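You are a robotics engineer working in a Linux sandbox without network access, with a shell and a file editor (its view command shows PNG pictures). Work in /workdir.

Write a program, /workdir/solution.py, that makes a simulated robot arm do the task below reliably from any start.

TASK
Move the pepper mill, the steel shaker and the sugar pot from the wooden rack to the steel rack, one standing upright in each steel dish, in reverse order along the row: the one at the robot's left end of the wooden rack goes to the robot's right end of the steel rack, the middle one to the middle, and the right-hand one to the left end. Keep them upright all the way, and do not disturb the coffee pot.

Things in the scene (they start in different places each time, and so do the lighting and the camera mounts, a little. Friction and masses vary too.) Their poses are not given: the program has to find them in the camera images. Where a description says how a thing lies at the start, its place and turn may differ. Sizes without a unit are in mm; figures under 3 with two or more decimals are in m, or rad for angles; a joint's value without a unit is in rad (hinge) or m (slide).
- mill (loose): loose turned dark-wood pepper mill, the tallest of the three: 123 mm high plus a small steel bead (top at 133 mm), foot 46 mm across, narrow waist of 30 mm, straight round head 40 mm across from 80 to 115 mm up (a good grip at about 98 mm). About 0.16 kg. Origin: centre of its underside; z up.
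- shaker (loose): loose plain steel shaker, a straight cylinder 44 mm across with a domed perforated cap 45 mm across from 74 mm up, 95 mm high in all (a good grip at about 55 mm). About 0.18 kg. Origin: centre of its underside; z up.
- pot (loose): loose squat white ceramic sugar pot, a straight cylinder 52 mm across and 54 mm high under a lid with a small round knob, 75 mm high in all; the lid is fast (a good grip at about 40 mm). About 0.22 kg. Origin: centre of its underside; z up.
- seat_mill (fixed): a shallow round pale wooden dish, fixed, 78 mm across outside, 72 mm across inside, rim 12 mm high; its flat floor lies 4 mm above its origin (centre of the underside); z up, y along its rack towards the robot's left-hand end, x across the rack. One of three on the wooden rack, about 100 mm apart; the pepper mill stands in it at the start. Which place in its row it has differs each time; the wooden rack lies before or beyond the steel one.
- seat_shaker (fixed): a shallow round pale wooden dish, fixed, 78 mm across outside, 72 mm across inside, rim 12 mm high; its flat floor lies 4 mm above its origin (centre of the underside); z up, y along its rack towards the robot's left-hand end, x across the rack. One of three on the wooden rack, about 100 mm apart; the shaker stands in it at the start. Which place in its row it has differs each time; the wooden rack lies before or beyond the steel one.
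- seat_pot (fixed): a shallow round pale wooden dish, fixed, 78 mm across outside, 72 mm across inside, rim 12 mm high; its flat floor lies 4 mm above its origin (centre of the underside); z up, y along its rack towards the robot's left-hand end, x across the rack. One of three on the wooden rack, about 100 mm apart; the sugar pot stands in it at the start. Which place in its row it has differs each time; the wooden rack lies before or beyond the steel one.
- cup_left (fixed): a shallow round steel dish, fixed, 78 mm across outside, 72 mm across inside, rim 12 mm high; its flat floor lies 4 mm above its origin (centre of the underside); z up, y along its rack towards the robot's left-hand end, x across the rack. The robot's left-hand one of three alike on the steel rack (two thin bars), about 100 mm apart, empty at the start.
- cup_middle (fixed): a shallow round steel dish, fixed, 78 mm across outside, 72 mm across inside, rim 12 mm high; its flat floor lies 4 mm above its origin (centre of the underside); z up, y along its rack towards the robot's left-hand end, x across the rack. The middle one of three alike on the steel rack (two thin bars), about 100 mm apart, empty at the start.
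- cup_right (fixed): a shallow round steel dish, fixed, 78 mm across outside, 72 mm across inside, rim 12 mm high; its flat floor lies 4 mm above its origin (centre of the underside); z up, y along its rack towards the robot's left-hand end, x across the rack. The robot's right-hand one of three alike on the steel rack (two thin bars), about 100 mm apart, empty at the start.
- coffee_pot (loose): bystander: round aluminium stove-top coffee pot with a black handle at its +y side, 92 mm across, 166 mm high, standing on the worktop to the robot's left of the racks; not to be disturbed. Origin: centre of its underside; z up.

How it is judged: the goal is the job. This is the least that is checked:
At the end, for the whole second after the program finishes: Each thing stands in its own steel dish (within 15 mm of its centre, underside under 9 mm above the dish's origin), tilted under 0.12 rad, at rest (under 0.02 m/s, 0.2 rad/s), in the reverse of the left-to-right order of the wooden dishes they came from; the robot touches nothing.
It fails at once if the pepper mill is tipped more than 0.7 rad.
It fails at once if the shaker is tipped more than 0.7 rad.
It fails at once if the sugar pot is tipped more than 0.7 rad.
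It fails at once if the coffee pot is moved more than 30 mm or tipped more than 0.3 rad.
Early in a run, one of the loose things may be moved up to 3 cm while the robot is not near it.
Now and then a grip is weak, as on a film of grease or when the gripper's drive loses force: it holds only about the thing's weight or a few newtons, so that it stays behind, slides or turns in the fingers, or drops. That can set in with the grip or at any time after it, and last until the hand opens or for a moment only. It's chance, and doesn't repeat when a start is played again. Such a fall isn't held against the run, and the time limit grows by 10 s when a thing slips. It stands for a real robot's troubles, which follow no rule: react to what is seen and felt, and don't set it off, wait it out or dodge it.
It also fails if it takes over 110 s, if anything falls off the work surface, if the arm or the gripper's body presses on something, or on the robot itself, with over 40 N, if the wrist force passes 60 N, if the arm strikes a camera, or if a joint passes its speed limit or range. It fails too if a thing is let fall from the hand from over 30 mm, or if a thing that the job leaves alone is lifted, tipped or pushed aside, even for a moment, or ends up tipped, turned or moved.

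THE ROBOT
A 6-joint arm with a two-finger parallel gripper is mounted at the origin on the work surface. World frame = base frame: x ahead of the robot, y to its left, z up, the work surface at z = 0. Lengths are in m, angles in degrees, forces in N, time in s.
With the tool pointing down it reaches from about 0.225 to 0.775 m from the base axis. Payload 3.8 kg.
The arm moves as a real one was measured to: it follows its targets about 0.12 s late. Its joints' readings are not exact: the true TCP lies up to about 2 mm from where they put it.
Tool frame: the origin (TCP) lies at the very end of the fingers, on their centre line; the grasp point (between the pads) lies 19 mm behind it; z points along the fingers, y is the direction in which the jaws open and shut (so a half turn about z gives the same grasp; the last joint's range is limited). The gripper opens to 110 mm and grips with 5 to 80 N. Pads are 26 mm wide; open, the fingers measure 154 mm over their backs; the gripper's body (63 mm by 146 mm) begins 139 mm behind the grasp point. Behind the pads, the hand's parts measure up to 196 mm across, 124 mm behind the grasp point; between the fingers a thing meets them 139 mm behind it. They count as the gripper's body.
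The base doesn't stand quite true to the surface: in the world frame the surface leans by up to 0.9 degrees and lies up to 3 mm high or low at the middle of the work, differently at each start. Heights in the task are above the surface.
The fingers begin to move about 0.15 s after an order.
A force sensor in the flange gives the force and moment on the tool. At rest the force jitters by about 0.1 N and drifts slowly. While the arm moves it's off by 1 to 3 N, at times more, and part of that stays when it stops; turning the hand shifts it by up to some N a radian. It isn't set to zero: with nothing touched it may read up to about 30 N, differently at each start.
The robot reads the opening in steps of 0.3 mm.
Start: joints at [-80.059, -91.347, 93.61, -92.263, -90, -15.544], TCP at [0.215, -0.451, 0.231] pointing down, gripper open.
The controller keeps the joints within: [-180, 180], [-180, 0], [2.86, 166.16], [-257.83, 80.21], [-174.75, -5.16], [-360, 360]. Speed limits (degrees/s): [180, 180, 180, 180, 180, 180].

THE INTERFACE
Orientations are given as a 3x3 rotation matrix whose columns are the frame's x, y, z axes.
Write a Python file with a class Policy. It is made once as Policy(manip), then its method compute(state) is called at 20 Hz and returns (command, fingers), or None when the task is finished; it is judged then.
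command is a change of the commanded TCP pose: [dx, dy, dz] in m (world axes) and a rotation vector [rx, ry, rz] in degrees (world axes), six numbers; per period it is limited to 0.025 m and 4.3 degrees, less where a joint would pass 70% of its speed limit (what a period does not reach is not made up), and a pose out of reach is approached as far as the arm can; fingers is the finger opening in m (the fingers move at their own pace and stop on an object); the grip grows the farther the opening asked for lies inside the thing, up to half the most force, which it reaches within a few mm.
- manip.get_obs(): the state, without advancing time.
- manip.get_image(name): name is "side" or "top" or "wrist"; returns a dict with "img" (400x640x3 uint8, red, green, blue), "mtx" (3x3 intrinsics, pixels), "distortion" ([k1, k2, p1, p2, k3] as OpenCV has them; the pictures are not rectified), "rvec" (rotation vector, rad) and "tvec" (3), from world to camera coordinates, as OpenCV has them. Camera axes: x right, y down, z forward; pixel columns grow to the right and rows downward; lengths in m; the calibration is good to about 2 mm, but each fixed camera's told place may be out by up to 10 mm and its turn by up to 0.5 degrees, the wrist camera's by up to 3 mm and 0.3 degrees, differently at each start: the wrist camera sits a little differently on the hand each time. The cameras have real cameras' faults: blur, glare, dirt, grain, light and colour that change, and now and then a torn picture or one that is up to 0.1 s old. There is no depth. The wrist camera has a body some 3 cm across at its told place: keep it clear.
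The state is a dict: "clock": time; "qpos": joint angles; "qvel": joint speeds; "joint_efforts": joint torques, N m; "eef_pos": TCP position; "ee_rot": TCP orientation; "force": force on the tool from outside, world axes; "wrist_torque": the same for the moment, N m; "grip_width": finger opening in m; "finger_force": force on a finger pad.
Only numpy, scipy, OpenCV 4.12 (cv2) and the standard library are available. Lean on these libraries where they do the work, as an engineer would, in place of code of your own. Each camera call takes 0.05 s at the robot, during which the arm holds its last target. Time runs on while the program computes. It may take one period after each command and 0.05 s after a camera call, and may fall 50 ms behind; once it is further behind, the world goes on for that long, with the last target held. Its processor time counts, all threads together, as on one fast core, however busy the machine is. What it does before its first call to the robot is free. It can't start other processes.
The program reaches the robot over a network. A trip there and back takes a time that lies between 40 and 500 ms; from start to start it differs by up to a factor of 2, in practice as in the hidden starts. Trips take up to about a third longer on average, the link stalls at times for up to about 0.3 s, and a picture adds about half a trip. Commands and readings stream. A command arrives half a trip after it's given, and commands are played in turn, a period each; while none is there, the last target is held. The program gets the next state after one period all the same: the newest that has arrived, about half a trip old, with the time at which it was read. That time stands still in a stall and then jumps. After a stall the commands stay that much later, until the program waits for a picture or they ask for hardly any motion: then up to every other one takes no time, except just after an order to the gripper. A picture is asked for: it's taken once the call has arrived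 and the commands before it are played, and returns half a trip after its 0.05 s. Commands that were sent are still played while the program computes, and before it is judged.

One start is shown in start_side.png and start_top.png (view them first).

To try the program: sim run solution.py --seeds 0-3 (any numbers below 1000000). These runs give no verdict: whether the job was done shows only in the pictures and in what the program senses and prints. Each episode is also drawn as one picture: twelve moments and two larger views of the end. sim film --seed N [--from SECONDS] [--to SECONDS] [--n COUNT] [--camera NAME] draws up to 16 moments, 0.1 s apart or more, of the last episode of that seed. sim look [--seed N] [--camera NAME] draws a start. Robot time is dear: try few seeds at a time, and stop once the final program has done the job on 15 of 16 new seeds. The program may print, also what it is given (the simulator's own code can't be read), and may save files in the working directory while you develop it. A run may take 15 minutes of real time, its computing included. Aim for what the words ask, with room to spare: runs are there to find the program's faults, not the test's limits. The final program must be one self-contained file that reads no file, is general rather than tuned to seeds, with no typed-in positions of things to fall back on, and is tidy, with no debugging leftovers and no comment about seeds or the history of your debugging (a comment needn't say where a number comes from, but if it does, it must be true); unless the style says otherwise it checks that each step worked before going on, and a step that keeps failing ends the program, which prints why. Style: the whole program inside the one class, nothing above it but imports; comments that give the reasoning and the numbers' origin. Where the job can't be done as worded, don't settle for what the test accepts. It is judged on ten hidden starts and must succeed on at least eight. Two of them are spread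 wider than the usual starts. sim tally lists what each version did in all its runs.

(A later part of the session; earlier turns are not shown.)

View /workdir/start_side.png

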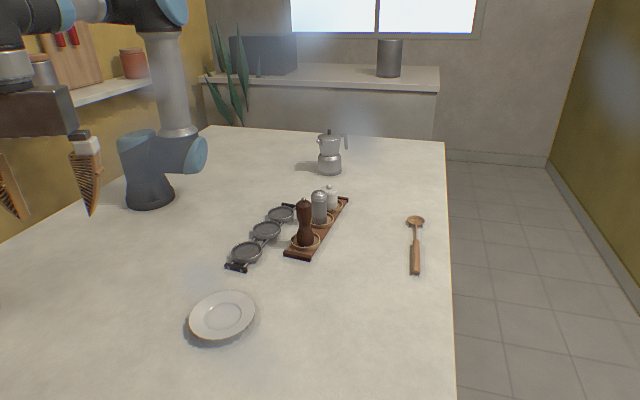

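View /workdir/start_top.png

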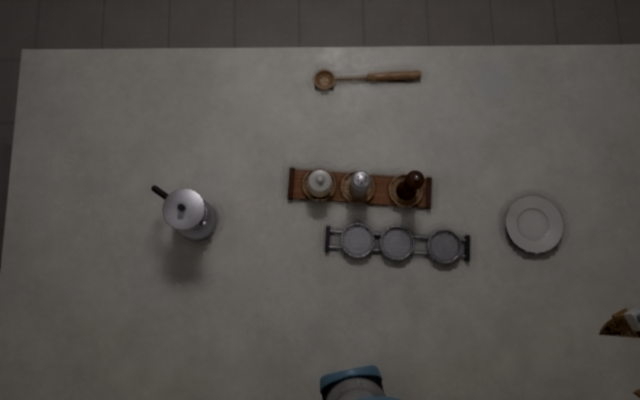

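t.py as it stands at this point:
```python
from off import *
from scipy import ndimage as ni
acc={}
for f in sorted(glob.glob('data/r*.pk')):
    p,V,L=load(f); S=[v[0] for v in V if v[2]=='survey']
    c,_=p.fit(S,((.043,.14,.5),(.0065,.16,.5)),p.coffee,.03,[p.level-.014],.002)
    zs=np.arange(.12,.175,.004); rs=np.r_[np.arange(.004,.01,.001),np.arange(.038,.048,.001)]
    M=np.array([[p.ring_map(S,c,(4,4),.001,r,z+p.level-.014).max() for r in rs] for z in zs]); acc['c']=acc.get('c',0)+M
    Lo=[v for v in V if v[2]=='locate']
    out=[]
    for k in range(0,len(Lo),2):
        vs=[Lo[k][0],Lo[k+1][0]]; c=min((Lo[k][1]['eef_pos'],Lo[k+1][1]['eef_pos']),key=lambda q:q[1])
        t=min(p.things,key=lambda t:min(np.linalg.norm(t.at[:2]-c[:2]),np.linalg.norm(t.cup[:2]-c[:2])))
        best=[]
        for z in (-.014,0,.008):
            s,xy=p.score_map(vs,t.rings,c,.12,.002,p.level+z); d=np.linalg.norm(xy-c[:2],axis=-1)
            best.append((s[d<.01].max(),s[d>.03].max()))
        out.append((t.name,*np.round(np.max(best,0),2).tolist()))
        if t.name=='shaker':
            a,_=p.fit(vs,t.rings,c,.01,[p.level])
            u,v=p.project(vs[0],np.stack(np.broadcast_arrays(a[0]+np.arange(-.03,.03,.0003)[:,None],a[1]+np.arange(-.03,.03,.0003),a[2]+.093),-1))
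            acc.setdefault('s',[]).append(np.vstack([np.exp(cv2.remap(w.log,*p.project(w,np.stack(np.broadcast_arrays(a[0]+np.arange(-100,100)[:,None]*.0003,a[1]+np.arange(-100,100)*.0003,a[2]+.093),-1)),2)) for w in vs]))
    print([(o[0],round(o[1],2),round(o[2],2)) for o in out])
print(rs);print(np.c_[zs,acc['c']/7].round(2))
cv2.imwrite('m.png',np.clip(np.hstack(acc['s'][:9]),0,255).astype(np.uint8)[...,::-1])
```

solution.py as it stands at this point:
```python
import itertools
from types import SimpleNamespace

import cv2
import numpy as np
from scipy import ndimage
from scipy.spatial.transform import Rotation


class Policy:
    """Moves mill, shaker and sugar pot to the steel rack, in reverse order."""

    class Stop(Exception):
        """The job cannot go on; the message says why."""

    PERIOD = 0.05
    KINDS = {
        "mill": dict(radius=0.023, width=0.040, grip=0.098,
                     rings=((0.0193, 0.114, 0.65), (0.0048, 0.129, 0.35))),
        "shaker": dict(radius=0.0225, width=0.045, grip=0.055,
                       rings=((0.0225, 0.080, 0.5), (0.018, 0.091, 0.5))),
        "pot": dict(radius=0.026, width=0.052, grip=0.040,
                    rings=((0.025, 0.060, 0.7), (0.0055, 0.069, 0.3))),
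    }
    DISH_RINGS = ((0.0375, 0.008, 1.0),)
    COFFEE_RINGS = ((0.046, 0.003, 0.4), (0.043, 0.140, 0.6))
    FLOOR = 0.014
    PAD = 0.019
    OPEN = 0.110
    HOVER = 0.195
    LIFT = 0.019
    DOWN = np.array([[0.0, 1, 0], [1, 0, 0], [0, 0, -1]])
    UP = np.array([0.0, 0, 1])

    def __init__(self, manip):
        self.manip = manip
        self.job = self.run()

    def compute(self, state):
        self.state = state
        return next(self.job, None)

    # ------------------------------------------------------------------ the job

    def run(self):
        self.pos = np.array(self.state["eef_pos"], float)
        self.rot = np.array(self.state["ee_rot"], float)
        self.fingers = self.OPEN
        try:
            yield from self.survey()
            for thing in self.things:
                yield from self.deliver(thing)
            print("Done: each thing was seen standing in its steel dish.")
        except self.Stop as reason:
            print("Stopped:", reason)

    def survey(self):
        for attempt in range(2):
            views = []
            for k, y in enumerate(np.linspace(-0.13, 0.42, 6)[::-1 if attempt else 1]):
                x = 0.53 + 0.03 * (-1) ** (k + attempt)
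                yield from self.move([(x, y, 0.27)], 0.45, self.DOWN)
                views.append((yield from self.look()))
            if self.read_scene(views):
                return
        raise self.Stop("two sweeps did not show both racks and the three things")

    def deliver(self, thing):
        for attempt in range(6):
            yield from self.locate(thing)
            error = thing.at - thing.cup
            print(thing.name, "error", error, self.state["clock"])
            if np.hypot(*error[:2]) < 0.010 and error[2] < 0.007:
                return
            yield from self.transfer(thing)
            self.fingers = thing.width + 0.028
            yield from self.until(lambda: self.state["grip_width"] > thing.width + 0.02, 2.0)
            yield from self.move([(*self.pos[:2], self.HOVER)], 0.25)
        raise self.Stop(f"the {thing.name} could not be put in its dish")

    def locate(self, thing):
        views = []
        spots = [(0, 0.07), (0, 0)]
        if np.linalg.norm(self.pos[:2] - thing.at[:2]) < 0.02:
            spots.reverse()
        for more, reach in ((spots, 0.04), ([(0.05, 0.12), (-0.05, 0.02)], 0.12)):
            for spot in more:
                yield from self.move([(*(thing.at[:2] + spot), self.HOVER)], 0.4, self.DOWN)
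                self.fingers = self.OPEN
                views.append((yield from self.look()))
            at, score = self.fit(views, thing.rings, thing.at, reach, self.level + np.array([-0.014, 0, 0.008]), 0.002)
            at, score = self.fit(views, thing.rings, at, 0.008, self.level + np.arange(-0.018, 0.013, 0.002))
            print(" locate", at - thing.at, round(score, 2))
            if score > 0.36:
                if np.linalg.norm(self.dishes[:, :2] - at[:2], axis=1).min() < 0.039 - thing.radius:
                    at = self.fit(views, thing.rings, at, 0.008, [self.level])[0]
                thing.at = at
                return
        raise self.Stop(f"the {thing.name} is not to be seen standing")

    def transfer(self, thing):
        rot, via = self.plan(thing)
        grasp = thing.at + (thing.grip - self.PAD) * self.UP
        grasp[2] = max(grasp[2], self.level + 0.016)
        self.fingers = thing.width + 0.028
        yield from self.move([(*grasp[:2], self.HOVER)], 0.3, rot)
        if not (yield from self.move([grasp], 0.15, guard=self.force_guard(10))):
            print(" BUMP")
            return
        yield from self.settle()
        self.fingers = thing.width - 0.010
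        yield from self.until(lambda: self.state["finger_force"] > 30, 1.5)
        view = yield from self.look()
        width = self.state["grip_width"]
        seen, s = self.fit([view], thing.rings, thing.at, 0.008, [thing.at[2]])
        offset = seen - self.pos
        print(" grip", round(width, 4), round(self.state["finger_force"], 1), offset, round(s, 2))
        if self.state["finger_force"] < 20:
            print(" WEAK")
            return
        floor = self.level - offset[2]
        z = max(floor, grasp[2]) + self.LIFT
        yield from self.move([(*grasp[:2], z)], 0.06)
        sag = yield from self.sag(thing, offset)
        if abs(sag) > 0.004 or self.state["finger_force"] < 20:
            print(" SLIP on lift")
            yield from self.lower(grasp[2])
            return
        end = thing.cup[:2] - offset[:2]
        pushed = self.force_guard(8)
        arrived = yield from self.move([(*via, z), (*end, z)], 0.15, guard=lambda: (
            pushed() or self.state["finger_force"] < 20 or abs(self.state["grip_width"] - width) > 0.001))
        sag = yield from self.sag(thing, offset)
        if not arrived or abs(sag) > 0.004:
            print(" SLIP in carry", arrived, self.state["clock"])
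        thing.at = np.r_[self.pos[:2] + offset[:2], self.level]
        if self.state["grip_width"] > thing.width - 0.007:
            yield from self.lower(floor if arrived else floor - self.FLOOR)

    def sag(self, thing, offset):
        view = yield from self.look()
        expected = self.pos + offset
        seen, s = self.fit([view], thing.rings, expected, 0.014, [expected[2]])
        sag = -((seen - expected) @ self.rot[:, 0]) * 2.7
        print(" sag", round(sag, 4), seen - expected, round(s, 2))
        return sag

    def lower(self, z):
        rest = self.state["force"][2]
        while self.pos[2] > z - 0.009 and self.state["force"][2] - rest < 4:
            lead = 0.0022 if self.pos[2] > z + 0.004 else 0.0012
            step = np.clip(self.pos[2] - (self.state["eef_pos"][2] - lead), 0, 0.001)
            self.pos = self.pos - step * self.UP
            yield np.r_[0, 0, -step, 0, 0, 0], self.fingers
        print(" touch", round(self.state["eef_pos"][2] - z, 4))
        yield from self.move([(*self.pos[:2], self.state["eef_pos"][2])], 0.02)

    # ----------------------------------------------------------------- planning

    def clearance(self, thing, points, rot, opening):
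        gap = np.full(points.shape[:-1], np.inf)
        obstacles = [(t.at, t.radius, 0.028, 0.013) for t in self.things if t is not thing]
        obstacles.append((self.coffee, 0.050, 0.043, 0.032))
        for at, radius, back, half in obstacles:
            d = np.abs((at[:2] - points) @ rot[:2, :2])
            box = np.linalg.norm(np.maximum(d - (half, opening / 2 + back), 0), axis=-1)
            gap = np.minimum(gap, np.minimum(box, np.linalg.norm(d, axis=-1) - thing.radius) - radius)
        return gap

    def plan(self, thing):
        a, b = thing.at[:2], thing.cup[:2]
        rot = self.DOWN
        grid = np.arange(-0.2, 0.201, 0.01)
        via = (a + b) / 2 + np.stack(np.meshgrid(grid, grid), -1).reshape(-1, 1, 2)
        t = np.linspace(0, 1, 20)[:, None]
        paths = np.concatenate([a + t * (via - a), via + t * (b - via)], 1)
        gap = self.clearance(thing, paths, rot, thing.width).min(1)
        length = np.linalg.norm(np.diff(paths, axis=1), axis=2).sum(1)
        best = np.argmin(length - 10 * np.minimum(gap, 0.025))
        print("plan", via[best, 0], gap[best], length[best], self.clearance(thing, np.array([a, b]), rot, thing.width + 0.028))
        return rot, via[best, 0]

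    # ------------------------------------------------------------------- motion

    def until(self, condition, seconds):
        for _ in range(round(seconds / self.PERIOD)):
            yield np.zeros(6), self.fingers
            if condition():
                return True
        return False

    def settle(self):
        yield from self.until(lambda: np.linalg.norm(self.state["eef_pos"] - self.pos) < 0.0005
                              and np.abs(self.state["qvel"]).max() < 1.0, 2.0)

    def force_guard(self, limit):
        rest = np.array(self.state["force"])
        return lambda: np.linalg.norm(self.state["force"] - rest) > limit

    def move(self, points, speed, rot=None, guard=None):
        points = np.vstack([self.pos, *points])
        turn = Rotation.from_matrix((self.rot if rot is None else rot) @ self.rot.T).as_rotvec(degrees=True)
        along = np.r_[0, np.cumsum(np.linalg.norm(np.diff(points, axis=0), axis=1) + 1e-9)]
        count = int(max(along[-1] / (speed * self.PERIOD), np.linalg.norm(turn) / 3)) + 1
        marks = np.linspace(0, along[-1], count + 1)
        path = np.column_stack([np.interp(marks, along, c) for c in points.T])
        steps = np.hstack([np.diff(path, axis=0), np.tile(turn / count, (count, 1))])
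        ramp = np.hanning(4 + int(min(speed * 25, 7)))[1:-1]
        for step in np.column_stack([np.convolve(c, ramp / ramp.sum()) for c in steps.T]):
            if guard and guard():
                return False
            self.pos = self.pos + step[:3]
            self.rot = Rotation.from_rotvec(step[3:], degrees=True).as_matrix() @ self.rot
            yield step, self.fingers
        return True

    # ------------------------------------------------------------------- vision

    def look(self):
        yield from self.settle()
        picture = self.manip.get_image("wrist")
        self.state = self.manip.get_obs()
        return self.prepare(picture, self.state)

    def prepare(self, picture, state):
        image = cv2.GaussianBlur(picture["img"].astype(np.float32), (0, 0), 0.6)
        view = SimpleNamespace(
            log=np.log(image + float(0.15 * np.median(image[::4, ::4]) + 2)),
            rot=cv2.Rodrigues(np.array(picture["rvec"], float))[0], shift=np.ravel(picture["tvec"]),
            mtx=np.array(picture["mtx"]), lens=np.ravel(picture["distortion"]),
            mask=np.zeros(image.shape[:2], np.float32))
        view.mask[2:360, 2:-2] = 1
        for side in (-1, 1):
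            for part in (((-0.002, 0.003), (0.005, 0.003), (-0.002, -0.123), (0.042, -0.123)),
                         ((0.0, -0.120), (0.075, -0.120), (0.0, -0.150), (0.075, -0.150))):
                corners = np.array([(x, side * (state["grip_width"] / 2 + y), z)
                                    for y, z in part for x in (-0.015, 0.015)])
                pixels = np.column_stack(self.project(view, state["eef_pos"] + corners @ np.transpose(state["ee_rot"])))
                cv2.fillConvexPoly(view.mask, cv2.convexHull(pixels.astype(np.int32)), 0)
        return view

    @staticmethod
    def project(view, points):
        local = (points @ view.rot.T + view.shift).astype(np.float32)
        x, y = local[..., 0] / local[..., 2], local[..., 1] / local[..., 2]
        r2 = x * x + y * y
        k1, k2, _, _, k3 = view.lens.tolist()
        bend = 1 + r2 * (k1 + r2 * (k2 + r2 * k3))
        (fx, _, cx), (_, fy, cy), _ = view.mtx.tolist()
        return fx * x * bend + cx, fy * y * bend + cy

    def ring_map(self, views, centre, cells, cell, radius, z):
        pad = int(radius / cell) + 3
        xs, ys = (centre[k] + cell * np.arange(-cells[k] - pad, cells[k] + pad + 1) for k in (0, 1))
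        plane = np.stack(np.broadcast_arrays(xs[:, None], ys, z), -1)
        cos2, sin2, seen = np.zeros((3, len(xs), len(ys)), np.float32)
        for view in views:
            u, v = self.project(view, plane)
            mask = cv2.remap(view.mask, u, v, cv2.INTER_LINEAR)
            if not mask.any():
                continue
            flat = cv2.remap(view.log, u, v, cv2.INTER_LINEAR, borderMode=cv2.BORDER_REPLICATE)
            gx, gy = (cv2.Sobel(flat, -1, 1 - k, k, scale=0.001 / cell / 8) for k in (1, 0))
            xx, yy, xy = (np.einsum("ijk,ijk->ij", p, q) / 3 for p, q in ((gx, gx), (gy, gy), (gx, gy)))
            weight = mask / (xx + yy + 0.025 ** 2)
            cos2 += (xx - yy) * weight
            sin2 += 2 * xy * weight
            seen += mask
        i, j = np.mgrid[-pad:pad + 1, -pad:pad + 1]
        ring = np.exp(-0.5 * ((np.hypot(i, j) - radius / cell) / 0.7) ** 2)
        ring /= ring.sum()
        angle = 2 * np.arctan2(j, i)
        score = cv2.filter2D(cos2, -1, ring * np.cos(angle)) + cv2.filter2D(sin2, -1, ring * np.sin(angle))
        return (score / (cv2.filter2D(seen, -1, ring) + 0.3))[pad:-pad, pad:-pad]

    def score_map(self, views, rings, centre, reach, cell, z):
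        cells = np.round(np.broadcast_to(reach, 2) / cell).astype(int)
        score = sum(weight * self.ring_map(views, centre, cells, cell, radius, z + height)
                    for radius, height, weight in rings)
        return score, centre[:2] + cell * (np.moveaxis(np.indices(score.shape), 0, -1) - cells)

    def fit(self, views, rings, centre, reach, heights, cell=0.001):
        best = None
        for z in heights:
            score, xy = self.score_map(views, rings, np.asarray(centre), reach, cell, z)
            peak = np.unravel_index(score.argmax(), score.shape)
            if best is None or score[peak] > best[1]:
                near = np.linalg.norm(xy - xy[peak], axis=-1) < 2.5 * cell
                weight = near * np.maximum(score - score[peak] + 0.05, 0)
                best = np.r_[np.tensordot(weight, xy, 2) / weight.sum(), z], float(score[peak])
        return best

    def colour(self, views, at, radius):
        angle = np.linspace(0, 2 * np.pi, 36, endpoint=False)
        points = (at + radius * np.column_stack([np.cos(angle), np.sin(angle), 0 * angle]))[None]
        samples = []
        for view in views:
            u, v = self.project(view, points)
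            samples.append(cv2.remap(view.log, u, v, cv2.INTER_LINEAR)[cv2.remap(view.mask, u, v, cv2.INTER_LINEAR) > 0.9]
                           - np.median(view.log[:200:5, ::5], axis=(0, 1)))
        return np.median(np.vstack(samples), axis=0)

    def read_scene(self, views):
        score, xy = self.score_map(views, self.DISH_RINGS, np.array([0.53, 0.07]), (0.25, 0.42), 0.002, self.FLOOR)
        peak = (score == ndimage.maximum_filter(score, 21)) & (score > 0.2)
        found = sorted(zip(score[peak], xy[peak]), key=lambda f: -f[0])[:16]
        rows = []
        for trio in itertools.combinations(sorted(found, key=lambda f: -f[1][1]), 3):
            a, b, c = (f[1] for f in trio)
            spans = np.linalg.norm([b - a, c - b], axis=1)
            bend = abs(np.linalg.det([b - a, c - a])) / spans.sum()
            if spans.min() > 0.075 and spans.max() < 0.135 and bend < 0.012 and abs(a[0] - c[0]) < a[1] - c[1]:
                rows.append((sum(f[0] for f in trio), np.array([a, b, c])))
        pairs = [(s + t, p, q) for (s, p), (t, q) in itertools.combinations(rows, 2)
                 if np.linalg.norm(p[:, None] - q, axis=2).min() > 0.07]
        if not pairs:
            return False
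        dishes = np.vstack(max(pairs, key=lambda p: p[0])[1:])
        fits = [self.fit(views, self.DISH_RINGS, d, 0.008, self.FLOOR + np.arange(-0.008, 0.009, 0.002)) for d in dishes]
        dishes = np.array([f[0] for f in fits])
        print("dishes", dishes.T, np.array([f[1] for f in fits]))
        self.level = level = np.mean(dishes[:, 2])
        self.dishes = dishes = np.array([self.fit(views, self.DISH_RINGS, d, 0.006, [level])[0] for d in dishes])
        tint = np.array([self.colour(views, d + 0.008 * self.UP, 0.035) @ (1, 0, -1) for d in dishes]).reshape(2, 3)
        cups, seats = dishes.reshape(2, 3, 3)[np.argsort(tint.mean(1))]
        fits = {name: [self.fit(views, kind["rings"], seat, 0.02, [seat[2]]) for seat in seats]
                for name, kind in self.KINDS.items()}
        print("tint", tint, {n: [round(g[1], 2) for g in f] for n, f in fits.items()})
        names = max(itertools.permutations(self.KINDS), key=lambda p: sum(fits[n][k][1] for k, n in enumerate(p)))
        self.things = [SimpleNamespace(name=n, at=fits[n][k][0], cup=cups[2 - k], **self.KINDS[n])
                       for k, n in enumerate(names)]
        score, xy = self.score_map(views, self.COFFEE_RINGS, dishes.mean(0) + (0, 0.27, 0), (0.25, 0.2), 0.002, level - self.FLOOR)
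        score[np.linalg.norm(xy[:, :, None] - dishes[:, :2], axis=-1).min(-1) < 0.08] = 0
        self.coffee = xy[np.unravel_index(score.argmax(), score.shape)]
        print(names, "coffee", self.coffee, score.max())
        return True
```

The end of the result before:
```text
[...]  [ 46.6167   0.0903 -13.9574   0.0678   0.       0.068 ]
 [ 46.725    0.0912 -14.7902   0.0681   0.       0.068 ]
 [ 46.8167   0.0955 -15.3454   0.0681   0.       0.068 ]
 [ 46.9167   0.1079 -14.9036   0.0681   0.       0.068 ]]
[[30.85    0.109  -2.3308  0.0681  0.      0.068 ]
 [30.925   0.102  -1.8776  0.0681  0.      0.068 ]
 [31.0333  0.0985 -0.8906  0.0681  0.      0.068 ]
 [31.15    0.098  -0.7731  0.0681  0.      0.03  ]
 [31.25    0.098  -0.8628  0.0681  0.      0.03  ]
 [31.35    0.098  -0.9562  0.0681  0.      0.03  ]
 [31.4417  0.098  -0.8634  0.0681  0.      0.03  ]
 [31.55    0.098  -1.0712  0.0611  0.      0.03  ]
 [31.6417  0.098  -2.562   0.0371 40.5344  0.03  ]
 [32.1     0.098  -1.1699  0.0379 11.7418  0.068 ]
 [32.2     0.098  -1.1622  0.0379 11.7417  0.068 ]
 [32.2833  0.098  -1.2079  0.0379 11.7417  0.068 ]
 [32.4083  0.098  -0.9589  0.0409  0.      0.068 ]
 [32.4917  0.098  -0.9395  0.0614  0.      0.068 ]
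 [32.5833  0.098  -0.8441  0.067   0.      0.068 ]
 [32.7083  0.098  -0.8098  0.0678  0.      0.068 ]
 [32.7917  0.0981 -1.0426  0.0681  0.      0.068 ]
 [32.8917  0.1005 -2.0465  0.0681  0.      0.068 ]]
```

```bash
cd /workdir; cat > solution.py <<'E'
import itertools
from types import SimpleNamespace

import cv2
import numpy as np
from scipy import ndimage
from scipy.spatial.transform import Rotation


class Policy:
    """Moves the mill, the shaker and the sugar pot to the steel rack, in reverse order.

    Seeing: everything here is round, so it is found as level circles of known size and height in
    wrist pictures taken from several places. Only the wrist camera is used: it is the nearest and
    best calibrated, and its error is much the same at pick and place, so it largely cancels.

    Moving: a thing is gripped from above and carried just over the dish rims, round the others
    rather than over them, so that if it slips it falls little and is still between the fingers.

    The job is a generator that yields one (command, fingers) per period. Units: m, s, N.
    The place of a thing is the centre of its underside, that of a dish the centre of its floor.
    """

    class Stop(Exception):
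        """The job cannot go on; the message says why."""

    # Sizes and grip heights are the task's. "marks" are the circles that show from above, as
    # (kind, radius, height, weight), measured in wrist pictures; the last one is the topmost.
    KINDS = {
        "mill": dict(radius=0.023, width=0.040, height=0.133, grip=0.098,
                     marks=(("edge", 0.0193, 0.114, 0.65), ("edge", 0.0048, 0.129, 0.35))),
        "shaker": dict(radius=0.0225, width=0.045, height=0.095, grip=0.055,
                       marks=(("edge", 0.0225, 0.080, 0.25), ("edge", 0.018, 0.091, 0.25),
                              ("holes", 0.009, 0.094, 0.5))),
        "sugar pot": dict(radius=0.026, width=0.052, height=0.075, grip=0.040,
                          marks=(("edge", 0.025, 0.060, 0.7), ("edge", 0.0055, 0.069, 0.3))),
    }
    DISH_MARKS = (("edge", 0.0375, 0.008, 1.0),)
    COFFEE_MARKS = (("edge", 0.043, 0.142, 0.5), ("edge", 0.0065, 0.162, 0.5))  # lid and knob
    DISH_INNER, DISH_OUTER, RIM = 0.036, 0.039, 0.008  # radii, and the rim's height over the floor
    FLOOR = 0.014       # dish floors above the worktop on either rack, measured in pictures

    PERIOD = 0.05
    PAD = 0.019         # from the TCP back to the grasp point
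    OPEN = 0.110        # fingers fully open, out of the camera's way
    PLAY = 0.028        # opening beyond a thing's width when the fingers pass down beside it
    FIRM = 25.0         # a sound grip reads 40 N on the pads, a failing drive read about 10 N
    HOVER = 0.195       # finger tips clear the 166 mm coffee pot even on a high, leaning worktop
    LIFT = 0.019        # 8 mm rim, up to 6 mm for the worktop's lean over a carry, 5 mm to spare
    SLIPPED = 0.004     # a thing that has sunk this far in the hand has used up most of the spare
    # Tool down, jaws across the racks, camera on the right-hand side, away from the coffee pot.
    DOWN = np.array([[0.0, 1, 0], [1, 0, 0], [0, 0, -1]])
    UP = np.array([0.0, 0, 1])

    def __init__(self, manip):
        self.manip = manip
        self.state = None
        self.job = self.run()

    def compute(self, state):
        self.state = state
        return next(self.job, None)

    # ------------------------------------------------------------------------------- the job

    def run(self):
        self.pos = np.array(self.state["eef_pos"], float)  # the commanded pose
        self.rot = np.array(self.state["ee_rot"], float)
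        self.fingers = self.OPEN
        try:
            yield from self.survey()
            for thing in self.things:
                yield from self.deliver(thing)
            yield from self.review()
            print("Done: each thing was seen standing in its steel dish.")
        except self.Stop as reason:
            print("Stopped:", reason)

    def survey(self):
        """Sweeps the camera over the worktop within reach ahead of the robot, and reads the scene."""
        # A view is about 0.25 m long in y, so 0.11 m steps show each spot at least twice; the
        # zigzag in x moves the fingers off what they hid in the view before.
        stations = np.linspace(-0.22, 0.44, 7)
        for sweep in range(2):
            views = []
            for k, y in enumerate(stations[::-1] if sweep else stations):
                yield from self.move([(0.54 + 0.03 * (-1) ** (k + sweep), y, 0.27)], 0.45, self.DOWN)
                views.append((yield from self.look()))
            if self.find_racks(views) and self.find_things(views):
                self.find_coffee_pot(views)
                return
        raise self.Stop("two sweeps did not show both racks and the three things")

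    def deliver(self, thing):
        """Looks and transfers in turn until the thing is seen standing in its dish."""
        yield from self.locate(thing)
        for _ in range(5):
            if self.is_home(thing):
                return
            trouble = yield from self.transfer(thing)
            if trouble:
                print(f"{self.state['clock']:.1f} s, {thing.name}: {trouble}")
            yield from self.release(thing)
            yield from self.locate(thing)
        if not self.is_home(thing):
            raise self.Stop(f"five tries did not put the {thing.name} in its dish")

    def is_home(self, thing):
        # 15 mm is allowed; 9 mm leaves room for the camera's error.
        return thing.lean is None and np.linalg.norm(thing.at - thing.cup) < 0.009

    def review(self):
        """Checks that no later transfer has upset a thing that was already in place."""
        if self.state["clock"] > 100:  # each was seen in place, and the 110 s are nearly over
            return
        views = []
        for dy in (0.11, 0.03):
            yield from self.move([(*(self.things[1].cup[:2] + (0, dy)), 0.27)], 0.4, self.DOWN)
            views.append((yield from self.look()))
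        for thing in self.things:
            thing.at, score = self.fit(views, thing.marks, thing.cup, 0.02, [self.level])
            if score < 0.35 or not self.is_home(thing):
                yield from self.deliver(thing)

    def locate(self, thing):
        """Finds the thing afresh from close by; it may have been moved, or have slipped."""
        near = [(0, 0.07), (0, 0)]  # the camera over the thing, then the hand over it
        if np.linalg.norm(self.pos[:2] - thing.at[:2]) < 0.02:
            near.reverse()
        for spots, reach in ((near, 0.04), ([(0.04, 0.10), (-0.04, 0.04), (0, -0.02)], 0.11)):
            views = []
            for spot in spots:
                yield from self.move([(*(thing.at[:2] + spot), self.HOVER)], 0.4, self.DOWN)
                self.fingers = self.OPEN
                views.append((yield from self.look()))
            # It may stand on the worktop, in a dish or on a rim.
            heights = self.level + np.array([-self.FLOOR, 0, self.RIM])
            at, _ = self.fit(views, thing.marks, thing.at, reach, heights)
            at, score = self.fit(views, thing.marks, at, 0.006, at[2] + np.arange(-0.006, 0.007, 0.002))
            # Things in view score about 0.5 to 0.8, anything else mostly under 0.35.
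            if score > 0.4 and all(np.linalg.norm(t.at[:2] - at[:2]) > 0.035 for t in self.others(thing)):
                break
        else:
            raise self.Stop(f"the {thing.name} is not to be seen standing; it may have fallen over")
        if self.in_dish(thing, at):  # the racks' height is known better than two views can tell it
            at, _ = self.fit(views, thing.marks, at, 0.006, [self.level])
        # A top that has swung away from where the thing was let go means that it leans that way.
        if thing.let_go and np.linalg.norm(at[:2] - thing.at[:2]) > 0.008:
            thing.lean = at[:2] - thing.at[:2]
        thing.at, thing.let_go = at, False
        if self.coffee is not None:
            at, score = self.fit(views, self.COFFEE_MARKS, self.coffee, 0.034, self.coffee[2:], 0.002)
            if score > 0.35:
                self.coffee = at

    def transfer(self, thing):
        """One try at taking the thing to its dish. Returns what went wrong, if anything."""
        # The tips stay 6 mm above rim height, in case the thing stands on the worktop by a rack.
        grasp = np.r_[thing.at[:2], max(thing.at[2] + thing.grip - self.PAD, self.level + self.RIM + 0.006)]
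        self.fingers = thing.width + self.PLAY
        yield from self.move([(*grasp[:2], self.HOVER)], 0.3, self.choose_turn(thing))
        if not (yield from self.move([grasp], 0.15, guard=self.force_guard(10))):
            return "the hand met something on the way down"
        yield from self.settle()

        self.fingers = thing.width - 0.010  # deep enough for the full 40 N
        yield from self.until(lambda: self.state["finger_force"] > self.FIRM, 1.5)
        view = yield from self.look()
        if not self.grip_is_firm(thing):
            return "the grip is weak or empty"
        # The jaws have centred the thing, so what offset still shows along them is the camera's
        # own error; the dishes were seen with that same error.
        seen, _ = self.fit([view], thing.marks, thing.at, 0.006, thing.at[2:])
        jaws = self.rot[:, 1]
        hold = SimpleNamespace(offset=thing.at - self.pos + jaws * ((seen - thing.at) @ jaws), sag=0.0)
        hold.patch = self.top_patch(view, thing, self.pos + hold.offset)
        thing.lean = None

        rise = max(self.level - thing.at[2], 0) + self.LIFT
        yield from self.move([grasp + rise * self.UP], 0.06)
        yield from self.measure_sag(thing, hold)
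        if hold.sag > self.SLIPPED or not self.grip_is_firm(thing):
            yield from self.lower(grasp[2] + hold.sag, 0.003)
            return "the grip gave way in the lift"

        arrived = yield from self.carry(thing, hold, thing.cup, 0.15)
        trouble = None
        if not arrived or hold.sag > self.SLIPPED:
            trouble = "the carry was disturbed"
            yield from self.rescue(thing, hold)
        else:
            yield from self.set_down(thing, hold)
        thing.at, thing.let_go = np.r_[(self.pos + hold.offset)[:2], self.level], True
        if hold.sag > self.SLIPPED:  # it may have turned in the fingers, which is along their width
            thing.lean = self.rot[:2, 0]
        return trouble

    def carry(self, thing, hold, dish, speed):
        """Takes the held thing over a dish; stops and returns False if it bumps or the grip changes."""
        end = (dish - hold.offset)[:2]
        via, gap = self.route(thing, end)
        z = self.pos[2]
        path = [(*via, z), (*end, z)]
        if gap < 0.004:  # no way round: go over everything
            high = z + 0.16
            path = [(*self.pos[:2], high), (*end, high), (*end, z)]
        bumped = self.force_guard(8)  # the reading wanders by up to 5 N while the arm moves
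        width, force = self.state["grip_width"], self.state["finger_force"]
        arrived = yield from self.move(path, speed, guard=lambda: (
            bumped() or self.state["finger_force"] < 0.6 * force or abs(self.state["grip_width"] - width) > 0.0015))
        if not arrived and bumped():  # take back the commands that were still under way
            yield from self.move([np.array(self.state["eef_pos"])], speed)
        yield from self.measure_sag(thing, hold)
        return arrived

    def rescue(self, thing, hold):
        """After a disturbed carry, gets the thing onto level ground, where it can be gripped anew."""
        for _ in range(2):
            here = self.pos + hold.offset
            if not self.is_held(thing):
                return
            unharmed = hold.sag < self.SLIPPED and self.grip_is_firm(thing)
            if not unharmed and (self.in_dish(thing, here) or self.clear_of_racks(thing, here)):
                break
            # Letting go on the edge of a rack would topple it: raise it clear again and make for a dish.
            short = self.level + self.LIFT - (here[2] - hold.sag)
            if short > self.SLIPPED:
                yield from self.move([self.pos + short * self.UP], 0.04)
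                before = hold.sag
                yield from self.measure_sag(thing, hold)
                if hold.sag - before > short / 2:  # it stayed behind, so it stands on something
                    return
            free = [d for d in self.dishes if all(np.linalg.norm(d - t.at) > 0.06 for t in self.others(thing))]
            dish = thing.cup if unharmed else min(free, key=lambda d: np.linalg.norm(d - here))
            if (yield from self.carry(thing, hold, dish, 0.08)):
                break
        yield from self.set_down(thing, hold)

    def set_down(self, thing, hold):
        if self.is_held(thing):
            ground = self.level - self.FLOOR * self.clear_of_racks(thing, self.pos + hold.offset)
            # The worktop's lean and the arm's error leave the ground uncertain by about 7 mm.
            yield from self.lower(ground - hold.offset[2] + hold.sag, 0.010)

    def release(self, thing):
        self.fingers = thing.width + self.PLAY
        if not (yield from self.until(lambda: self.state["grip_width"] > thing.width + self.PLAY / 2, 3.0)):
            raise self.Stop("the fingers do not open")
        yield from self.move([(*self.pos[:2], self.HOVER)], 0.25)

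    def is_held(self, thing):
        # The pads give up to 5 mm; empty fingers close to the 10 mm less that is asked for.
        return -0.008 < self.state["grip_width"] - thing.width < 0.010

    def grip_is_firm(self, thing):
        return self.is_held(thing) and self.state["finger_force"] > self.FIRM

    # ------------------------------------------------------------------------------ geometry

    def others(self, thing):
        return [t for t in self.things if t is not thing]

    def in_dish(self, thing, at):
        return np.linalg.norm(self.dishes[:, :2] - at[:2], axis=1).min() < self.DISH_INNER - thing.radius

    def clear_of_racks(self, thing, at):
        for left, _, right in self.dishes[:, :2].reshape(2, 3, 2):
            length = np.linalg.norm(left - right)
            along = (left - right) / length
            # A rack reaches about 70 mm beyond the centres of its end dishes.
            nearest = right + along * np.clip((at[:2] - right) @ along, -0.07, length + 0.07)
            if np.linalg.norm(at[:2] - nearest) < self.DISH_OUTER + thing.radius:
                return False
        return True

    def clearance(self, thing, points, rot, opening):
        """Least gap to anything tall, for the hand round the thing at each of the points (x, y)."""
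        # Obstacles as (centre, radius, finger thickness and half width at their height). The
        # fingers thicken by 0.28 mm per mm from the tips (measured in the wrist picture); the
        # coffee pot, with spout and handle, reaches up to the hand's 196 mm by 63 mm parts.
        obstacles = [(t.at, t.radius, 0.004 + 0.28 * max(t.height - thing.grip + self.PAD, 0), 0.013)
                     for t in self.others(thing)]
        if self.coffee is not None:
            obstacles += [(self.coffee, 0.056, 0.043, 0.032), (self.coffee + (0, 0.05, 0), 0.045, 0.043, 0.032)]
        gap = np.full(points.shape[:-1], np.inf)
        for at, radius, thickness, half_width in obstacles:
            apart = np.abs((at[:2] - points) @ rot[:2, :2])
            to_hand = np.linalg.norm(np.maximum(apart - (half_width, opening / 2 + thickness), 0), axis=-1)
            to_thing = np.linalg.norm(apart, axis=-1) - thing.radius
            gap = np.minimum(gap, np.minimum(to_hand, to_thing) - radius)
        return gap

    def choose_turn(self, thing):
        """The hand's orientation for a whole transfer, with room for the fingers at both ends."""
        # Jaws that close along a lean stand the thing straight; otherwise they go across the racks.
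        wanted = 0.0 if thing.lean is None else np.degrees(np.arctan2(thing.lean[1], thing.lean[0]))
        yaws = np.arange(-90, 91, 15)
        rots = [Rotation.from_euler("z", yaw, degrees=True).as_matrix() @ self.DOWN for yaw in yaws]
        ends = np.array([thing.at[:2], thing.cup[:2]])
        gaps = np.array([self.clearance(thing, ends, rot, thing.width + self.PLAY).min() for rot in rots])
        best = np.argmin(np.abs((yaws - wanted + 90) % 180 - 90) - 1e4 * np.minimum(gaps, 0.010))
        if gaps[best] < -0.003:
            raise self.Stop(f"there is no room for the fingers round the {thing.name} or its dish")
        return rots[best]

    def route(self, thing, end):
        """The corner of the shortest two-leg path that keeps 25 mm clear if it can, and its least gap."""
        start = self.pos[:2]
        grid = np.linspace(-0.2, 0.2, 41)
        vias = (start + end) / 2 + np.stack(np.meshgrid(grid, grid), -1).reshape(-1, 1, 2)
        t = np.linspace(0, 1, 20)[:, None]
        paths = np.concatenate([start + t * (vias - start), vias + t * (end - vias)], 1)
        gaps = self.clearance(thing, paths, self.rot, thing.width).min(1)
        lengths = np.linalg.norm(np.diff(paths, axis=1), axis=2).sum(1)
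        best = np.argmin(lengths - 10 * np.minimum(gaps, 0.025))
        return vias[best, 0], gaps[best]

    # -------------------------------------------------------------------------------- motion

    def until(self, condition, seconds):
        """Holds still until the condition is met; returns False if the time runs out first."""
        for _ in range(round(seconds / self.PERIOD)):
            yield np.zeros(6), self.fingers
            if condition():
                return True
        return False

    def settle(self):
        """Waits until the readings, which come late, show the arm at rest at its target."""
        yield from self.until(lambda: np.linalg.norm(self.state["eef_pos"] - self.pos) < 0.0005
                              and np.abs(self.state["qvel"]).max() < 1.0, 2.0)

    def force_guard(self, limit):
        rest = np.array(self.state["force"])  # the sensor is not zeroed, so only changes count
        return lambda: np.linalg.norm(self.state["force"] - rest) > limit

    def move(self, points, speed, rot=None, guard=None):
        """Streams a smooth move through the points; stops and returns False if the guard trips."""
        points = np.vstack([self.pos, *points])
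        turn = Rotation.from_matrix((self.rot if rot is None else rot) @ self.rot.T).as_rotvec(degrees=True)
        along = np.r_[0, np.cumsum(np.linalg.norm(np.diff(points, axis=0), axis=1) + 1e-9)]
        # 0.45 m/s and 3 degrees a period are within the command limits, so no step is cut short
        # and the sum of the steps stays the commanded pose.
        count = int(max(along[-1] / (speed * self.PERIOD), np.linalg.norm(turn) / 3)) + 1
        stops = np.linspace(0, along[-1], count + 1)
        path = np.column_stack([np.interp(stops, along, c) for c in points.T])
        steps = np.hstack([np.diff(path, axis=0), np.tile(turn / count, (count, 1))])
        ramp = np.hanning(4 + int(min(speed * 25, 7)))[1:-1]  # eases the start, corners and stop
        for step in np.column_stack([np.convolve(c, ramp / ramp.sum()) for c in steps.T]):
            if guard and guard():
                return False
            self.pos = self.pos + step[:3]
            self.rot = Rotation.from_rotvec(step[3:], degrees=True).as_matrix() @ self.rot
            yield step, self.fingers
        return True

    def lower(self, z, beyond):
        """Lowers the TCP until the held thing touches, expected at z, at most `beyond` further."""
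        # Contact builds about 14 N per mm and is reported late. So the command is never let run
        # far ahead of the reported height: that bounds the force however slow the link is.
        rest = self.state["force"][2]
        for _ in range(round(12 / self.PERIOD)):
            if self.state["force"][2] - rest > 4:
                yield from self.move([(*self.pos[:2], self.state["eef_pos"][2])], 0.02)  # unload
                return
            if self.pos[2] <= z - beyond:
                return
            lead = 0.0020 if self.pos[2] > z + 0.004 else 0.0012
            step = np.clip(self.pos[2] - self.state["eef_pos"][2] + lead, 0, 0.001)
            self.pos = self.pos - step * self.UP
            yield np.array([0, 0, -step, 0, 0, 0]), self.fingers

    # ---------------------------------------------------------------------- reading the scene

    def find_racks(self, views):
        """Finds two rows of three dishes: self.dishes holds the steel, then the wooden, left to right."""
        score, xy = self.score_map(views, self.DISH_MARKS, np.array([0.54, 0.03, self.FLOOR]), (0.27, 0.46), 0.002)
        peak = (score == ndimage.maximum_filter(score, 21)) & (score > 0.2)
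        found = sorted(zip(score[peak], xy[peak]), key=lambda f: -f[0])[:16]
        rows = []
        for trio in itertools.combinations(sorted(found, key=lambda f: -f[1][1]), 3):
            a, b, c = (f[1] for f in trio)
            spans = np.linalg.norm([b - a, c - b], axis=1)
            bend = abs(np.linalg.det([b - a, c - a])) / spans.sum()
            # "About 100 mm apart", in a straight line that runs more sideways than ahead.
            if spans.min() > 0.075 and spans.max() < 0.135 and bend < 0.012 and abs(a[0] - c[0]) < a[1] - c[1]:
                rows.append((sum(f[0] for f in trio), np.array([a, b, c])))
        pairs = [(s + t, p, q) for (s, p), (t, q) in itertools.combinations(rows, 2)
                 if np.linalg.norm(p[:, None] - q, axis=2).min() > 0.07]
        if not pairs:
            return False
        heights = self.FLOOR + np.arange(-0.010, 0.011, 0.002)
        fits = [self.fit(views, self.DISH_MARKS, d, 0.007, heights)
                for d in np.vstack(max(pairs, key=lambda p: p[0])[1:])]
        if min(score for _, score in fits) < 0.3:  # dishes score 0.5 to 0.8
            return False
        # One dish's height is about as uncertain as the worktop is uneven, so all get the mean.
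        self.level = np.mean([at[2] for at, _ in fits])
        racks = np.array([self.fit(views, self.DISH_MARKS, at, 0.005, [self.level])[0] for at, _ in fits])
        warmth = np.array([self.rim_warmth(views, dish) for dish in racks]).reshape(2, 3).mean(1)
        self.dishes = racks.reshape(2, 3, 3)[np.argsort(warmth)].reshape(6, 3)
        return np.ptp(warmth) > 0.1  # wood is 0.3 to 0.6 warmer than steel

    def find_things(self, views):
        """Finds which thing stands in which wooden dish, and gives each the opposite steel dish."""
        fits = {name: [self.fit(views, kind["marks"], seat, 0.03, [self.level]) for seat in self.dishes[3:]]
                for name, kind in self.KINDS.items()}
        names = max(itertools.permutations(self.KINDS), key=lambda p: sum(fits[n][k][1] for k, n in enumerate(p)))
        self.things = [SimpleNamespace(name=name, at=fits[name][k][0], cup=self.dishes[2 - k],
                                       lean=None, let_go=False, **self.KINDS[name])
                       for k, name in enumerate(names)]
        return np.mean([fits[name][k][1] for k, name in enumerate(names)]) > 0.35

    def find_coffee_pot(self, views):
        centre = self.dishes.mean(0) + (0, 0.30, -self.FLOOR)
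        score, xy = self.score_map(views, self.COFFEE_MARKS, centre, 0.25, 0.002)
        # It cannot overlap a dish: their radii add up to 85 mm.
        score[np.linalg.norm(xy[:, :, None] - self.dishes[:, :2], axis=-1).min(-1) < 0.08] = 0
        self.coffee = np.r_[xy[np.unravel_index(score.argmax(), score.shape)], centre[2]]
        if score.max() < 0.22:
            self.coffee = None
            print("The coffee pot does not show near the racks; it is taken to be out of the way.")

    def measure_sag(self, thing, hold):
        """Sets hold.sag to how far the thing has sunk in the hand since it was gripped."""
        # The weight is lost in the force sensor's wander, but the camera sees the top at a slant,
        # so sinking shows as a shift. A bad result gets a second picture, in case one was torn.
        sags = np.arange(-0.012, 0.046, 0.001)
        for _ in range(2):
            view = yield from self.look()
            at = self.state["eef_pos"] + hold.offset
            likeness = [cv2.matchTemplate(self.top_patch(view, thing, at - sag * self.UP, 0.014),
                                          hold.patch, cv2.TM_CCOEFF_NORMED)[2].max() for sag in sags]
            sag = abs(sags[np.argmax(likeness)])  # seeming to rise means that it has turned
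            if max(likeness) < 0.4:  # not recognised, so it has moved by an unknown amount
                sag = max(hold.sag, self.RIM)
            if abs(sag - hold.sag) < self.SLIPPED:
                break
        hold.sag = sag

    # -------------------------------------------------------------------------------- vision

    def look(self):
        yield from self.settle()
        picture = self.manip.get_image("wrist")
        self.state = self.manip.get_obs()
        return self.prepare(picture, self.state)

    def prepare(self, picture, state):
        """A view: the camera model, the picture in log brightness, and a mask without the hand."""
        # In log brightness an edge is as strong in dim light as in bright; the offset keeps the
        # grain in the darkest parts from counting.
        image = cv2.GaussianBlur(picture["img"].astype(np.float32), (0, 0), 0.6)
        view = SimpleNamespace(
            log=np.log(image + float(0.15 * np.median(image[::4, ::4]) + 2)),
            rot=cv2.Rodrigues(np.array(picture["rvec"], float))[0], shift=np.ravel(picture["tvec"]),
            mtx=np.array(picture["mtx"]), lens=np.ravel(picture["distortion"]),
            mask=np.zeros(image.shape[:2], np.float32))
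        view.mask[2:360, 2:-2] = 1  # the gripper's body fills the rows below
        # Outlines (outward from the pad, along the tool) of a finger and its carrier, a little large.
        finger = ((-0.002, 0.003), (0.005, 0.003), (-0.002, -0.123), (0.042, -0.123))
        carrier = ((0.0, -0.120), (0.075, -0.120), (0.0, -0.150), (0.075, -0.150))
        for side, part in itertools.product((-1, 1), (finger, carrier)):
            corners = np.array([(x, side * (state["grip_width"] / 2 + y), z) for y, z in part for x in (-0.015, 0.015)])
            pixels = np.column_stack(self.project(view, state["eef_pos"] + corners @ np.transpose(state["ee_rot"])))
            cv2.fillConvexPoly(view.mask, cv2.convexHull(pixels.astype(np.int32)), 0)
        return view

    @staticmethod
    def project(view, points):
        """Pixel columns and rows of world points (cv2.projectPoints is too slow for whole grids)."""
        local = (points @ view.rot.T + view.shift).astype(np.float32)
        x, y = local[..., 0] / local[..., 2], local[..., 1] / local[..., 2]
        r2 = x * x + y * y
        k1, k2, p1, p2, k3 = view.lens.tolist()
        bend = 1 + r2 * (k1 + r2 * (k2 + r2 * k3)) + 2 * (p1 * y + p2 * x)
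        (fx, _, cx), (_, fy, cy), _ = view.mtx.tolist()
        return fx * (x * bend + p2 * r2) + cx, fy * (y * bend + p1 * r2) + cy

    def sample(self, view, points):
        """The log colours at a grid of world points, and how far each of them is in plain view."""
        u, v = self.project(view, points)
        return (cv2.remap(view.log, u, v, cv2.INTER_LINEAR, borderMode=cv2.BORDER_REPLICATE),
                cv2.remap(view.mask, u, v, cv2.INTER_LINEAR))

    def top_patch(self, view, thing, at, half_across=0.012):
        """The fine detail on the thing's top, if it is at `at`, drawn in the hand's axes."""
        cell = 0.0005
        along = np.arange(-24, 25)[:, None, None] * cell * self.rot[:, 0]
        count = round(half_across / cell)
        across = np.arange(-count, count + 1)[:, None] * cell * self.rot[:, 1]
        grey = self.sample(view, at + thing.marks[-1][2] * self.UP + along + across)[0].mean(2)
        return grey - cv2.GaussianBlur(grey, (0, 0), 4)

    def rim_warmth(self, views, dish):
        """Log ratio of red to blue just inside a dish's rim, against that of the worktop."""
        angle = np.linspace(0, 2 * np.pi, 36, endpoint=False)
        ring = dish + np.column_stack([0.035 * np.cos(angle), 0.035 * np.sin(angle), np.full(36, self.RIM)])
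        colours = []
        for view in views:
            colour, mask = self.sample(view, ring[None])
            colours.append(colour[mask > 0.5] - np.median(view.log[:200:5, ::5], axis=(0, 1)))
        return np.median(np.vstack(colours) @ (1, 0, -1))

    @staticmethod
    def edge_field(flat, cell):
        """Edges as vectors at twice their direction, so that light-on-dark equals dark-on-light."""
        gx, gy = (cv2.Sobel(flat, -1, 1 - k, k, scale=0.001 / cell / 8) for k in (1, 0))
        xx, yy, xy = (np.einsum("ijk,ijk->ij", p, q) / 3 for p, q in ((gx, gx), (gy, gy), (gx, gy)))
        # The length levels off at 1 from about 2.5 % per mm, so glare cannot outvote a faint edge.
        return (xx - yy + 2j * xy) / (xx + yy + 0.025 ** 2)

    @staticmethod
    def spot_field(flat):
        """Small dark spots: near 1 where the brightness curves upward in every direction."""
        grey = cv2.GaussianBlur(flat.mean(2), (0, 0), 0.8)
        xx, yy, xy = (cv2.Sobel(grey, -1, *order, scale=0.25) for order in ((2, 0), (0, 2), (1, 1)))
        curve = np.maximum((xx + yy) / 2 - np.hypot((xx - yy) / 2, xy), 0)
        return cv2.dilate(curve ** 2 / (curve ** 2 + 0.015 ** 2), np.ones((2, 2)), anchor=(0, 0))

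    def mark_map(self, views, kind, radius, centre, cells, cell):
        """How well one level circle fits the views, for each centre on a grid: 0 not, 1 fully."""
        # Redrawn on the circle's own plane, it is round and in the same place in every view.
        pad = int(radius / cell) + 3
        xs, ys = (centre[k] + cell * np.arange(-cells[k] - pad, cells[k] + pad + 1) for k in (0, 1))
        plane = np.stack(np.broadcast_arrays(xs[:, None], ys, centre[2]), -1)
        field, seen = np.zeros(plane.shape[:2], np.complex64), np.zeros(plane.shape[:2], np.float32)
        for view in views:
            flat, mask = self.sample(view, plane)
            if mask.any():
                field += mask * (self.edge_field(flat, cell) if kind == "edge" else self.spot_field(flat))
                seen += mask
        i, j = np.mgrid[-pad:pad + 1, -pad:pad + 1]
        ring = np.exp(-0.5 * ((np.hypot(i, j) - radius / cell) / 0.7) ** 2)
        ring /= ring.sum()
        angle = np.arctan2(j, i)
        if kind == "edge":  # edges that face the centre
            score = (cv2.filter2D(field.real, -1, ring * np.cos(2 * angle))
                     + cv2.filter2D(field.imag, -1, ring * np.sin(2 * angle)))
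        else:  # six spots at any turn; they fill a third of the ring
            score = 3 * np.hypot(cv2.filter2D(field.real, -1, ring * np.cos(6 * angle)),
                                 cv2.filter2D(field.real, -1, ring * np.sin(6 * angle)))
        # The 0.3 marks down circles of which little is in view.
        return (score / (cv2.filter2D(seen, -1, ring) + 0.3))[pad:-pad, pad:-pad]

    def score_map(self, views, marks, centre, reach, cell):
        """The weighted fit of all the marks for places within reach of the centre, and their (x, y)."""
        cells = np.round(np.broadcast_to(reach, 2) / cell).astype(int)
        score = sum(weight * self.mark_map(views, kind, radius, centre + height * self.UP, cells, cell)
                    for kind, radius, height, weight in marks)
        return score, centre[:2] + cell * (np.moveaxis(np.indices(score.shape), 0, -1) - cells)

    def fit(self, views, marks, centre, reach, heights, cell=0.001):
        """The best place within reach of the centre at one of the heights, and its score."""
        fits = []
        for z in heights:
            score, xy = self.score_map(views, marks, np.r_[centre[:2], z], reach, cell)
            peak = np.unravel_index(score.argmax(), score.shape)
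            # The centroid of the peak's top is finer than the grid.
            weight = (np.linalg.norm(xy - xy[peak], axis=-1) < 2.5 * cell) * np.maximum(score - score[peak] + 0.05, 0)
            fits.append((np.r_[np.tensordot(weight, xy, 2) / weight.sum(), z], float(score[peak])))
        return max(fits, key=lambda f: f[1])
E
sed -i 's/return cv2.dilate(curve \*\* 2 \/ (curve \*\* 2 + 0.015 \*\* 2), np.ones((2, 2)), anchor=(0, 0))/return curve ** 2 \/ (curve ** 2 + 0.01 ** 2)/' solution.py
cat > off.py <<'E'
import pickle,glob,cv2,numpy as np,io,contextlib
from solution import Policy
np.set_printoptions(precision=4,suppress=True,linewidth=170)
def load(f):
    L,P=pickle.load(open(f,'rb')); p=Policy(None)
    V=[(p.prepare(a,b),b,c) for a,b,c in P]
    S=[v[0] for v in V if v[2]=='survey']
    assert p.find_racks(S) and p.find_things(S); p.find_coffee_pot(S)
    return p,V,L
E
cat > t.py <<'E'
from off import *
for f in sorted(glob.glob('data/r*.pk')):
    p,V,L=load(f); S=[v[0] for v in V if v[2]=='survey']
    print(f,p.coffee,p.fit(S,p.COFFEE_MARKS,p.coffee,.01,p.coffee[2:],.002)[1])
    print({n:[round(p.fit(S,k['marks'],s,.03,[p.level])[1],2) for s in p.dishes[3:]] for n,k in p.KINDS.items()})
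    Lo=[v for v in V if v[2]=='locate']
    out=[]
    for k in range(0,len(Lo),2):
        vs=[Lo[k][0],Lo[k+1][0]]; c=min((Lo[k][1]['eef_pos'],Lo[k+1][1]['eef_pos']),key=lambda q:q[1])
        t=min(p.things,key=lambda t:min(np.linalg.norm(t.at[:2]-c[:2]),np.linalg.norm(t.cup[:2]-c[:2])))
        best=[]
        for z in (-.014,0,.008):
            s,xy=p.score_map(vs,t.marks,np.r_[c[:2],p.level+z],.11,.001); d=np.linalg.norm(xy-c[:2],axis=-1)
            best.append((s[d<.01].max(),s[d>.03].max()))
        out.append((t.name,*np.round(np.max(best,0),2).tolist()))
    print([(o[0],round(o[1],2),round(o[2],2)) for o in out])
    H=[v for v in V if v[2] in('transfer','sag') and v[1]['finger_force']>20]; out=[]
    for k,t in enumerate(p.things):
        h=H[3*k:3*k+3]; p.rot=p.DOWN; off=t.at-h[0][1]['eef_pos']; pt=p.top_patch(h[0][0],t,t.at)
        for v in h[1:]:
            sags=np.arange(-.012,.046,.001)
            l=[cv2.matchTemplate(p.top_patch(v[0],t,v[1]['eef_pos']+off-s*p.UP,.014),pt,cv2.TM_CCOEFF_NORMED).max() for s in sags]
            out.append((round(sags[np.argmax(l)]*1e3),round(max(l),2)))
    print(out)
E
time python3 t.py
```

```text
data/r005_3635.pk [ 0.602   0.3271 -0.0017] 0.5795363783836365
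{'mill': [0.62, 0.18, 0.26], 'shaker': [0.17, 0.2, 0.55], 'sugar pot': [0.23, 0.62, 0.29]}
[('mill', 0.67, 0.53), ('mill', 0.72, 0.28), ('sugar pot', 0.72, 0.39), ('sugar pot', 0.71, 0.34), ('shaker', 0.53, 0.17), ('shaker', 0.51, 0.25)]
[(0, np.float32(0.96)), (0, np.float32(0.88)), (0, np.float32(0.95)), (0, np.float32(0.85)), (0, np.float32(0.99)), (0, np.float32(0.93))]
data/r006_10085.pk [0.5194 0.3297 0.005 ] 0.5166388750076294
{'mill': [0.22, 0.7, 0.34], 'shaker': [0.2, 0.17, 0.54], 'sugar pot': [0.65, 0.26, 0.35]}
[('sugar pot', 0.75, 0.38), ('sugar pot', 0.67, 0.3), ('mill', 0.71, 0.37), ('mill', 0.72, 0.36), ('mill', 0.78, 0.42), ('shaker', 0.54, 0.17), ('shaker', 0.5, 0.23)]
[(0, np.float32(0.96)), (0, np.float32(0.86)), (0, np.float32(0.94)), (0, np.float32(0.9)), (0, np.float32(0.99)), (0, np.float32(0.94))]
data/r006_3088.pk [ 0.5842  0.3547 -0.0027] 0.5425705909729004
{'mill': [0.16, 0.23, 0.69], 'shaker': [0.18, 0.52, 0.16], 'sugar pot': [0.57, 0.23, 0.23]}
[('sugar pot', 0.75, 0.41), ('sugar pot', 0.66, 0.33), ('shaker', 0.54, 0.27), ('shaker', 0.5, 0.23), ('mill', 0.72, 0.36), ('mill', 0.73, 0.36), ('mill', 0.72, 0.41)]
[(0, np.float32(0.91)), (0, np.float32(0.83)), (0, np.float32(0.99)), (0, np.float32(0.98)), (0, np.float32(0.95)), (0, np.float32(0.85))]
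data/r006_5294.pk [0.5995 0.3784 0.0017] 0.4531862139701843
{'mill': [0.24, 0.24, 0.66], 'shaker': [0.19, 0.42, 0.15], 'sugar pot': [0.62, 0.33, 0.31]}
[('sugar pot', 0.75, 0.44), ('sugar pot', 0.69, 0.42), ('shaker', 0.51, 0.24), ('shaker', 0.49, 0.27), ('mill', 0.64, 0.27), ('mill', 0.72, 0.34)]
[(0, np.float32(0.97)), (1, np.float32(0.79)), (0, np.float32(0.98)), (0, np.float32(0.95)), (0, np.float32(0.93)), (0, np.float32(0.82))]
data/r006_8431.pk [0.5495 0.3738 0.    ] 0.481547474861145
{'mill': [0.72, 0.29, 0.41], 'shaker': [0.19, 0.5, 0.25], 'sugar pot': [0.22, 0.31, 0.64]}
[('mill', 0.68, 0.31), ('mill', 0.71, 0.23), ('shaker', 0.57, 0.24), ('shaker', 0.51, 0.29), ('sugar pot', 0.75, 0.35), ('sugar pot', 0.74, 0.37)]
[(0, np.float32(0.96)), (0, np.float32(0.94)), (0, np.float32(0.97)), (0, np.float32(0.96)), (0, np.float32(0.95)), (0, np.float32(0.64))]
data/r010_1098.pk [0.4815 0.4055 0.0003] 0.4918503761291504
{'mill': [0.2, 0.63, 0.32], 'shaker': [0.39, 0.15, 0.21], 'sugar pot': [0.27, 0.24, 0.67]}
[('shaker', 0.54, 0.25), ('shaker', 0.53, 0.16), ('mill', 0.72, 0.53), ('mill', 0.73, 0.34), ('sugar pot', 0.75, 0.36), ('sugar pot', 0.76, 0.36)]
[(0, np.float32(0.92)), (0, np.float32(0.92)), (0, np.float32(0.96)), (0, np.float32(0.88)), (0, np.float32(0.97)), (0, np.float32(0.67))]
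data/r010_988.pk [ 0.5956  0.3659 -0.0037] 0.407784640789032
{'mill': [0.22, 0.2, 0.64], 'shaker': [0.38, 0.23, 0.21], 'sugar pot': [0.25, 0.68, 0.27]}
[('shaker', 0.5, 0.22), ('shaker', 0.47, 0.14), ('sugar pot', 0.7, 0.36), ('sugar pot', 0.67, 0.33), ('mill', 0.7, 0.27), ('mill', 0.71, 0.47)]
[(0, np.float32(0.98)), (0, np.float32(0.98)), (0, np.float32(0.99)), (0, np.float32(0.97)), (0, np.float32(0.86)), (0, np.float32(0.8))]

real	0m14.838s
user	0m14.932s
sys	0m0.422s
```

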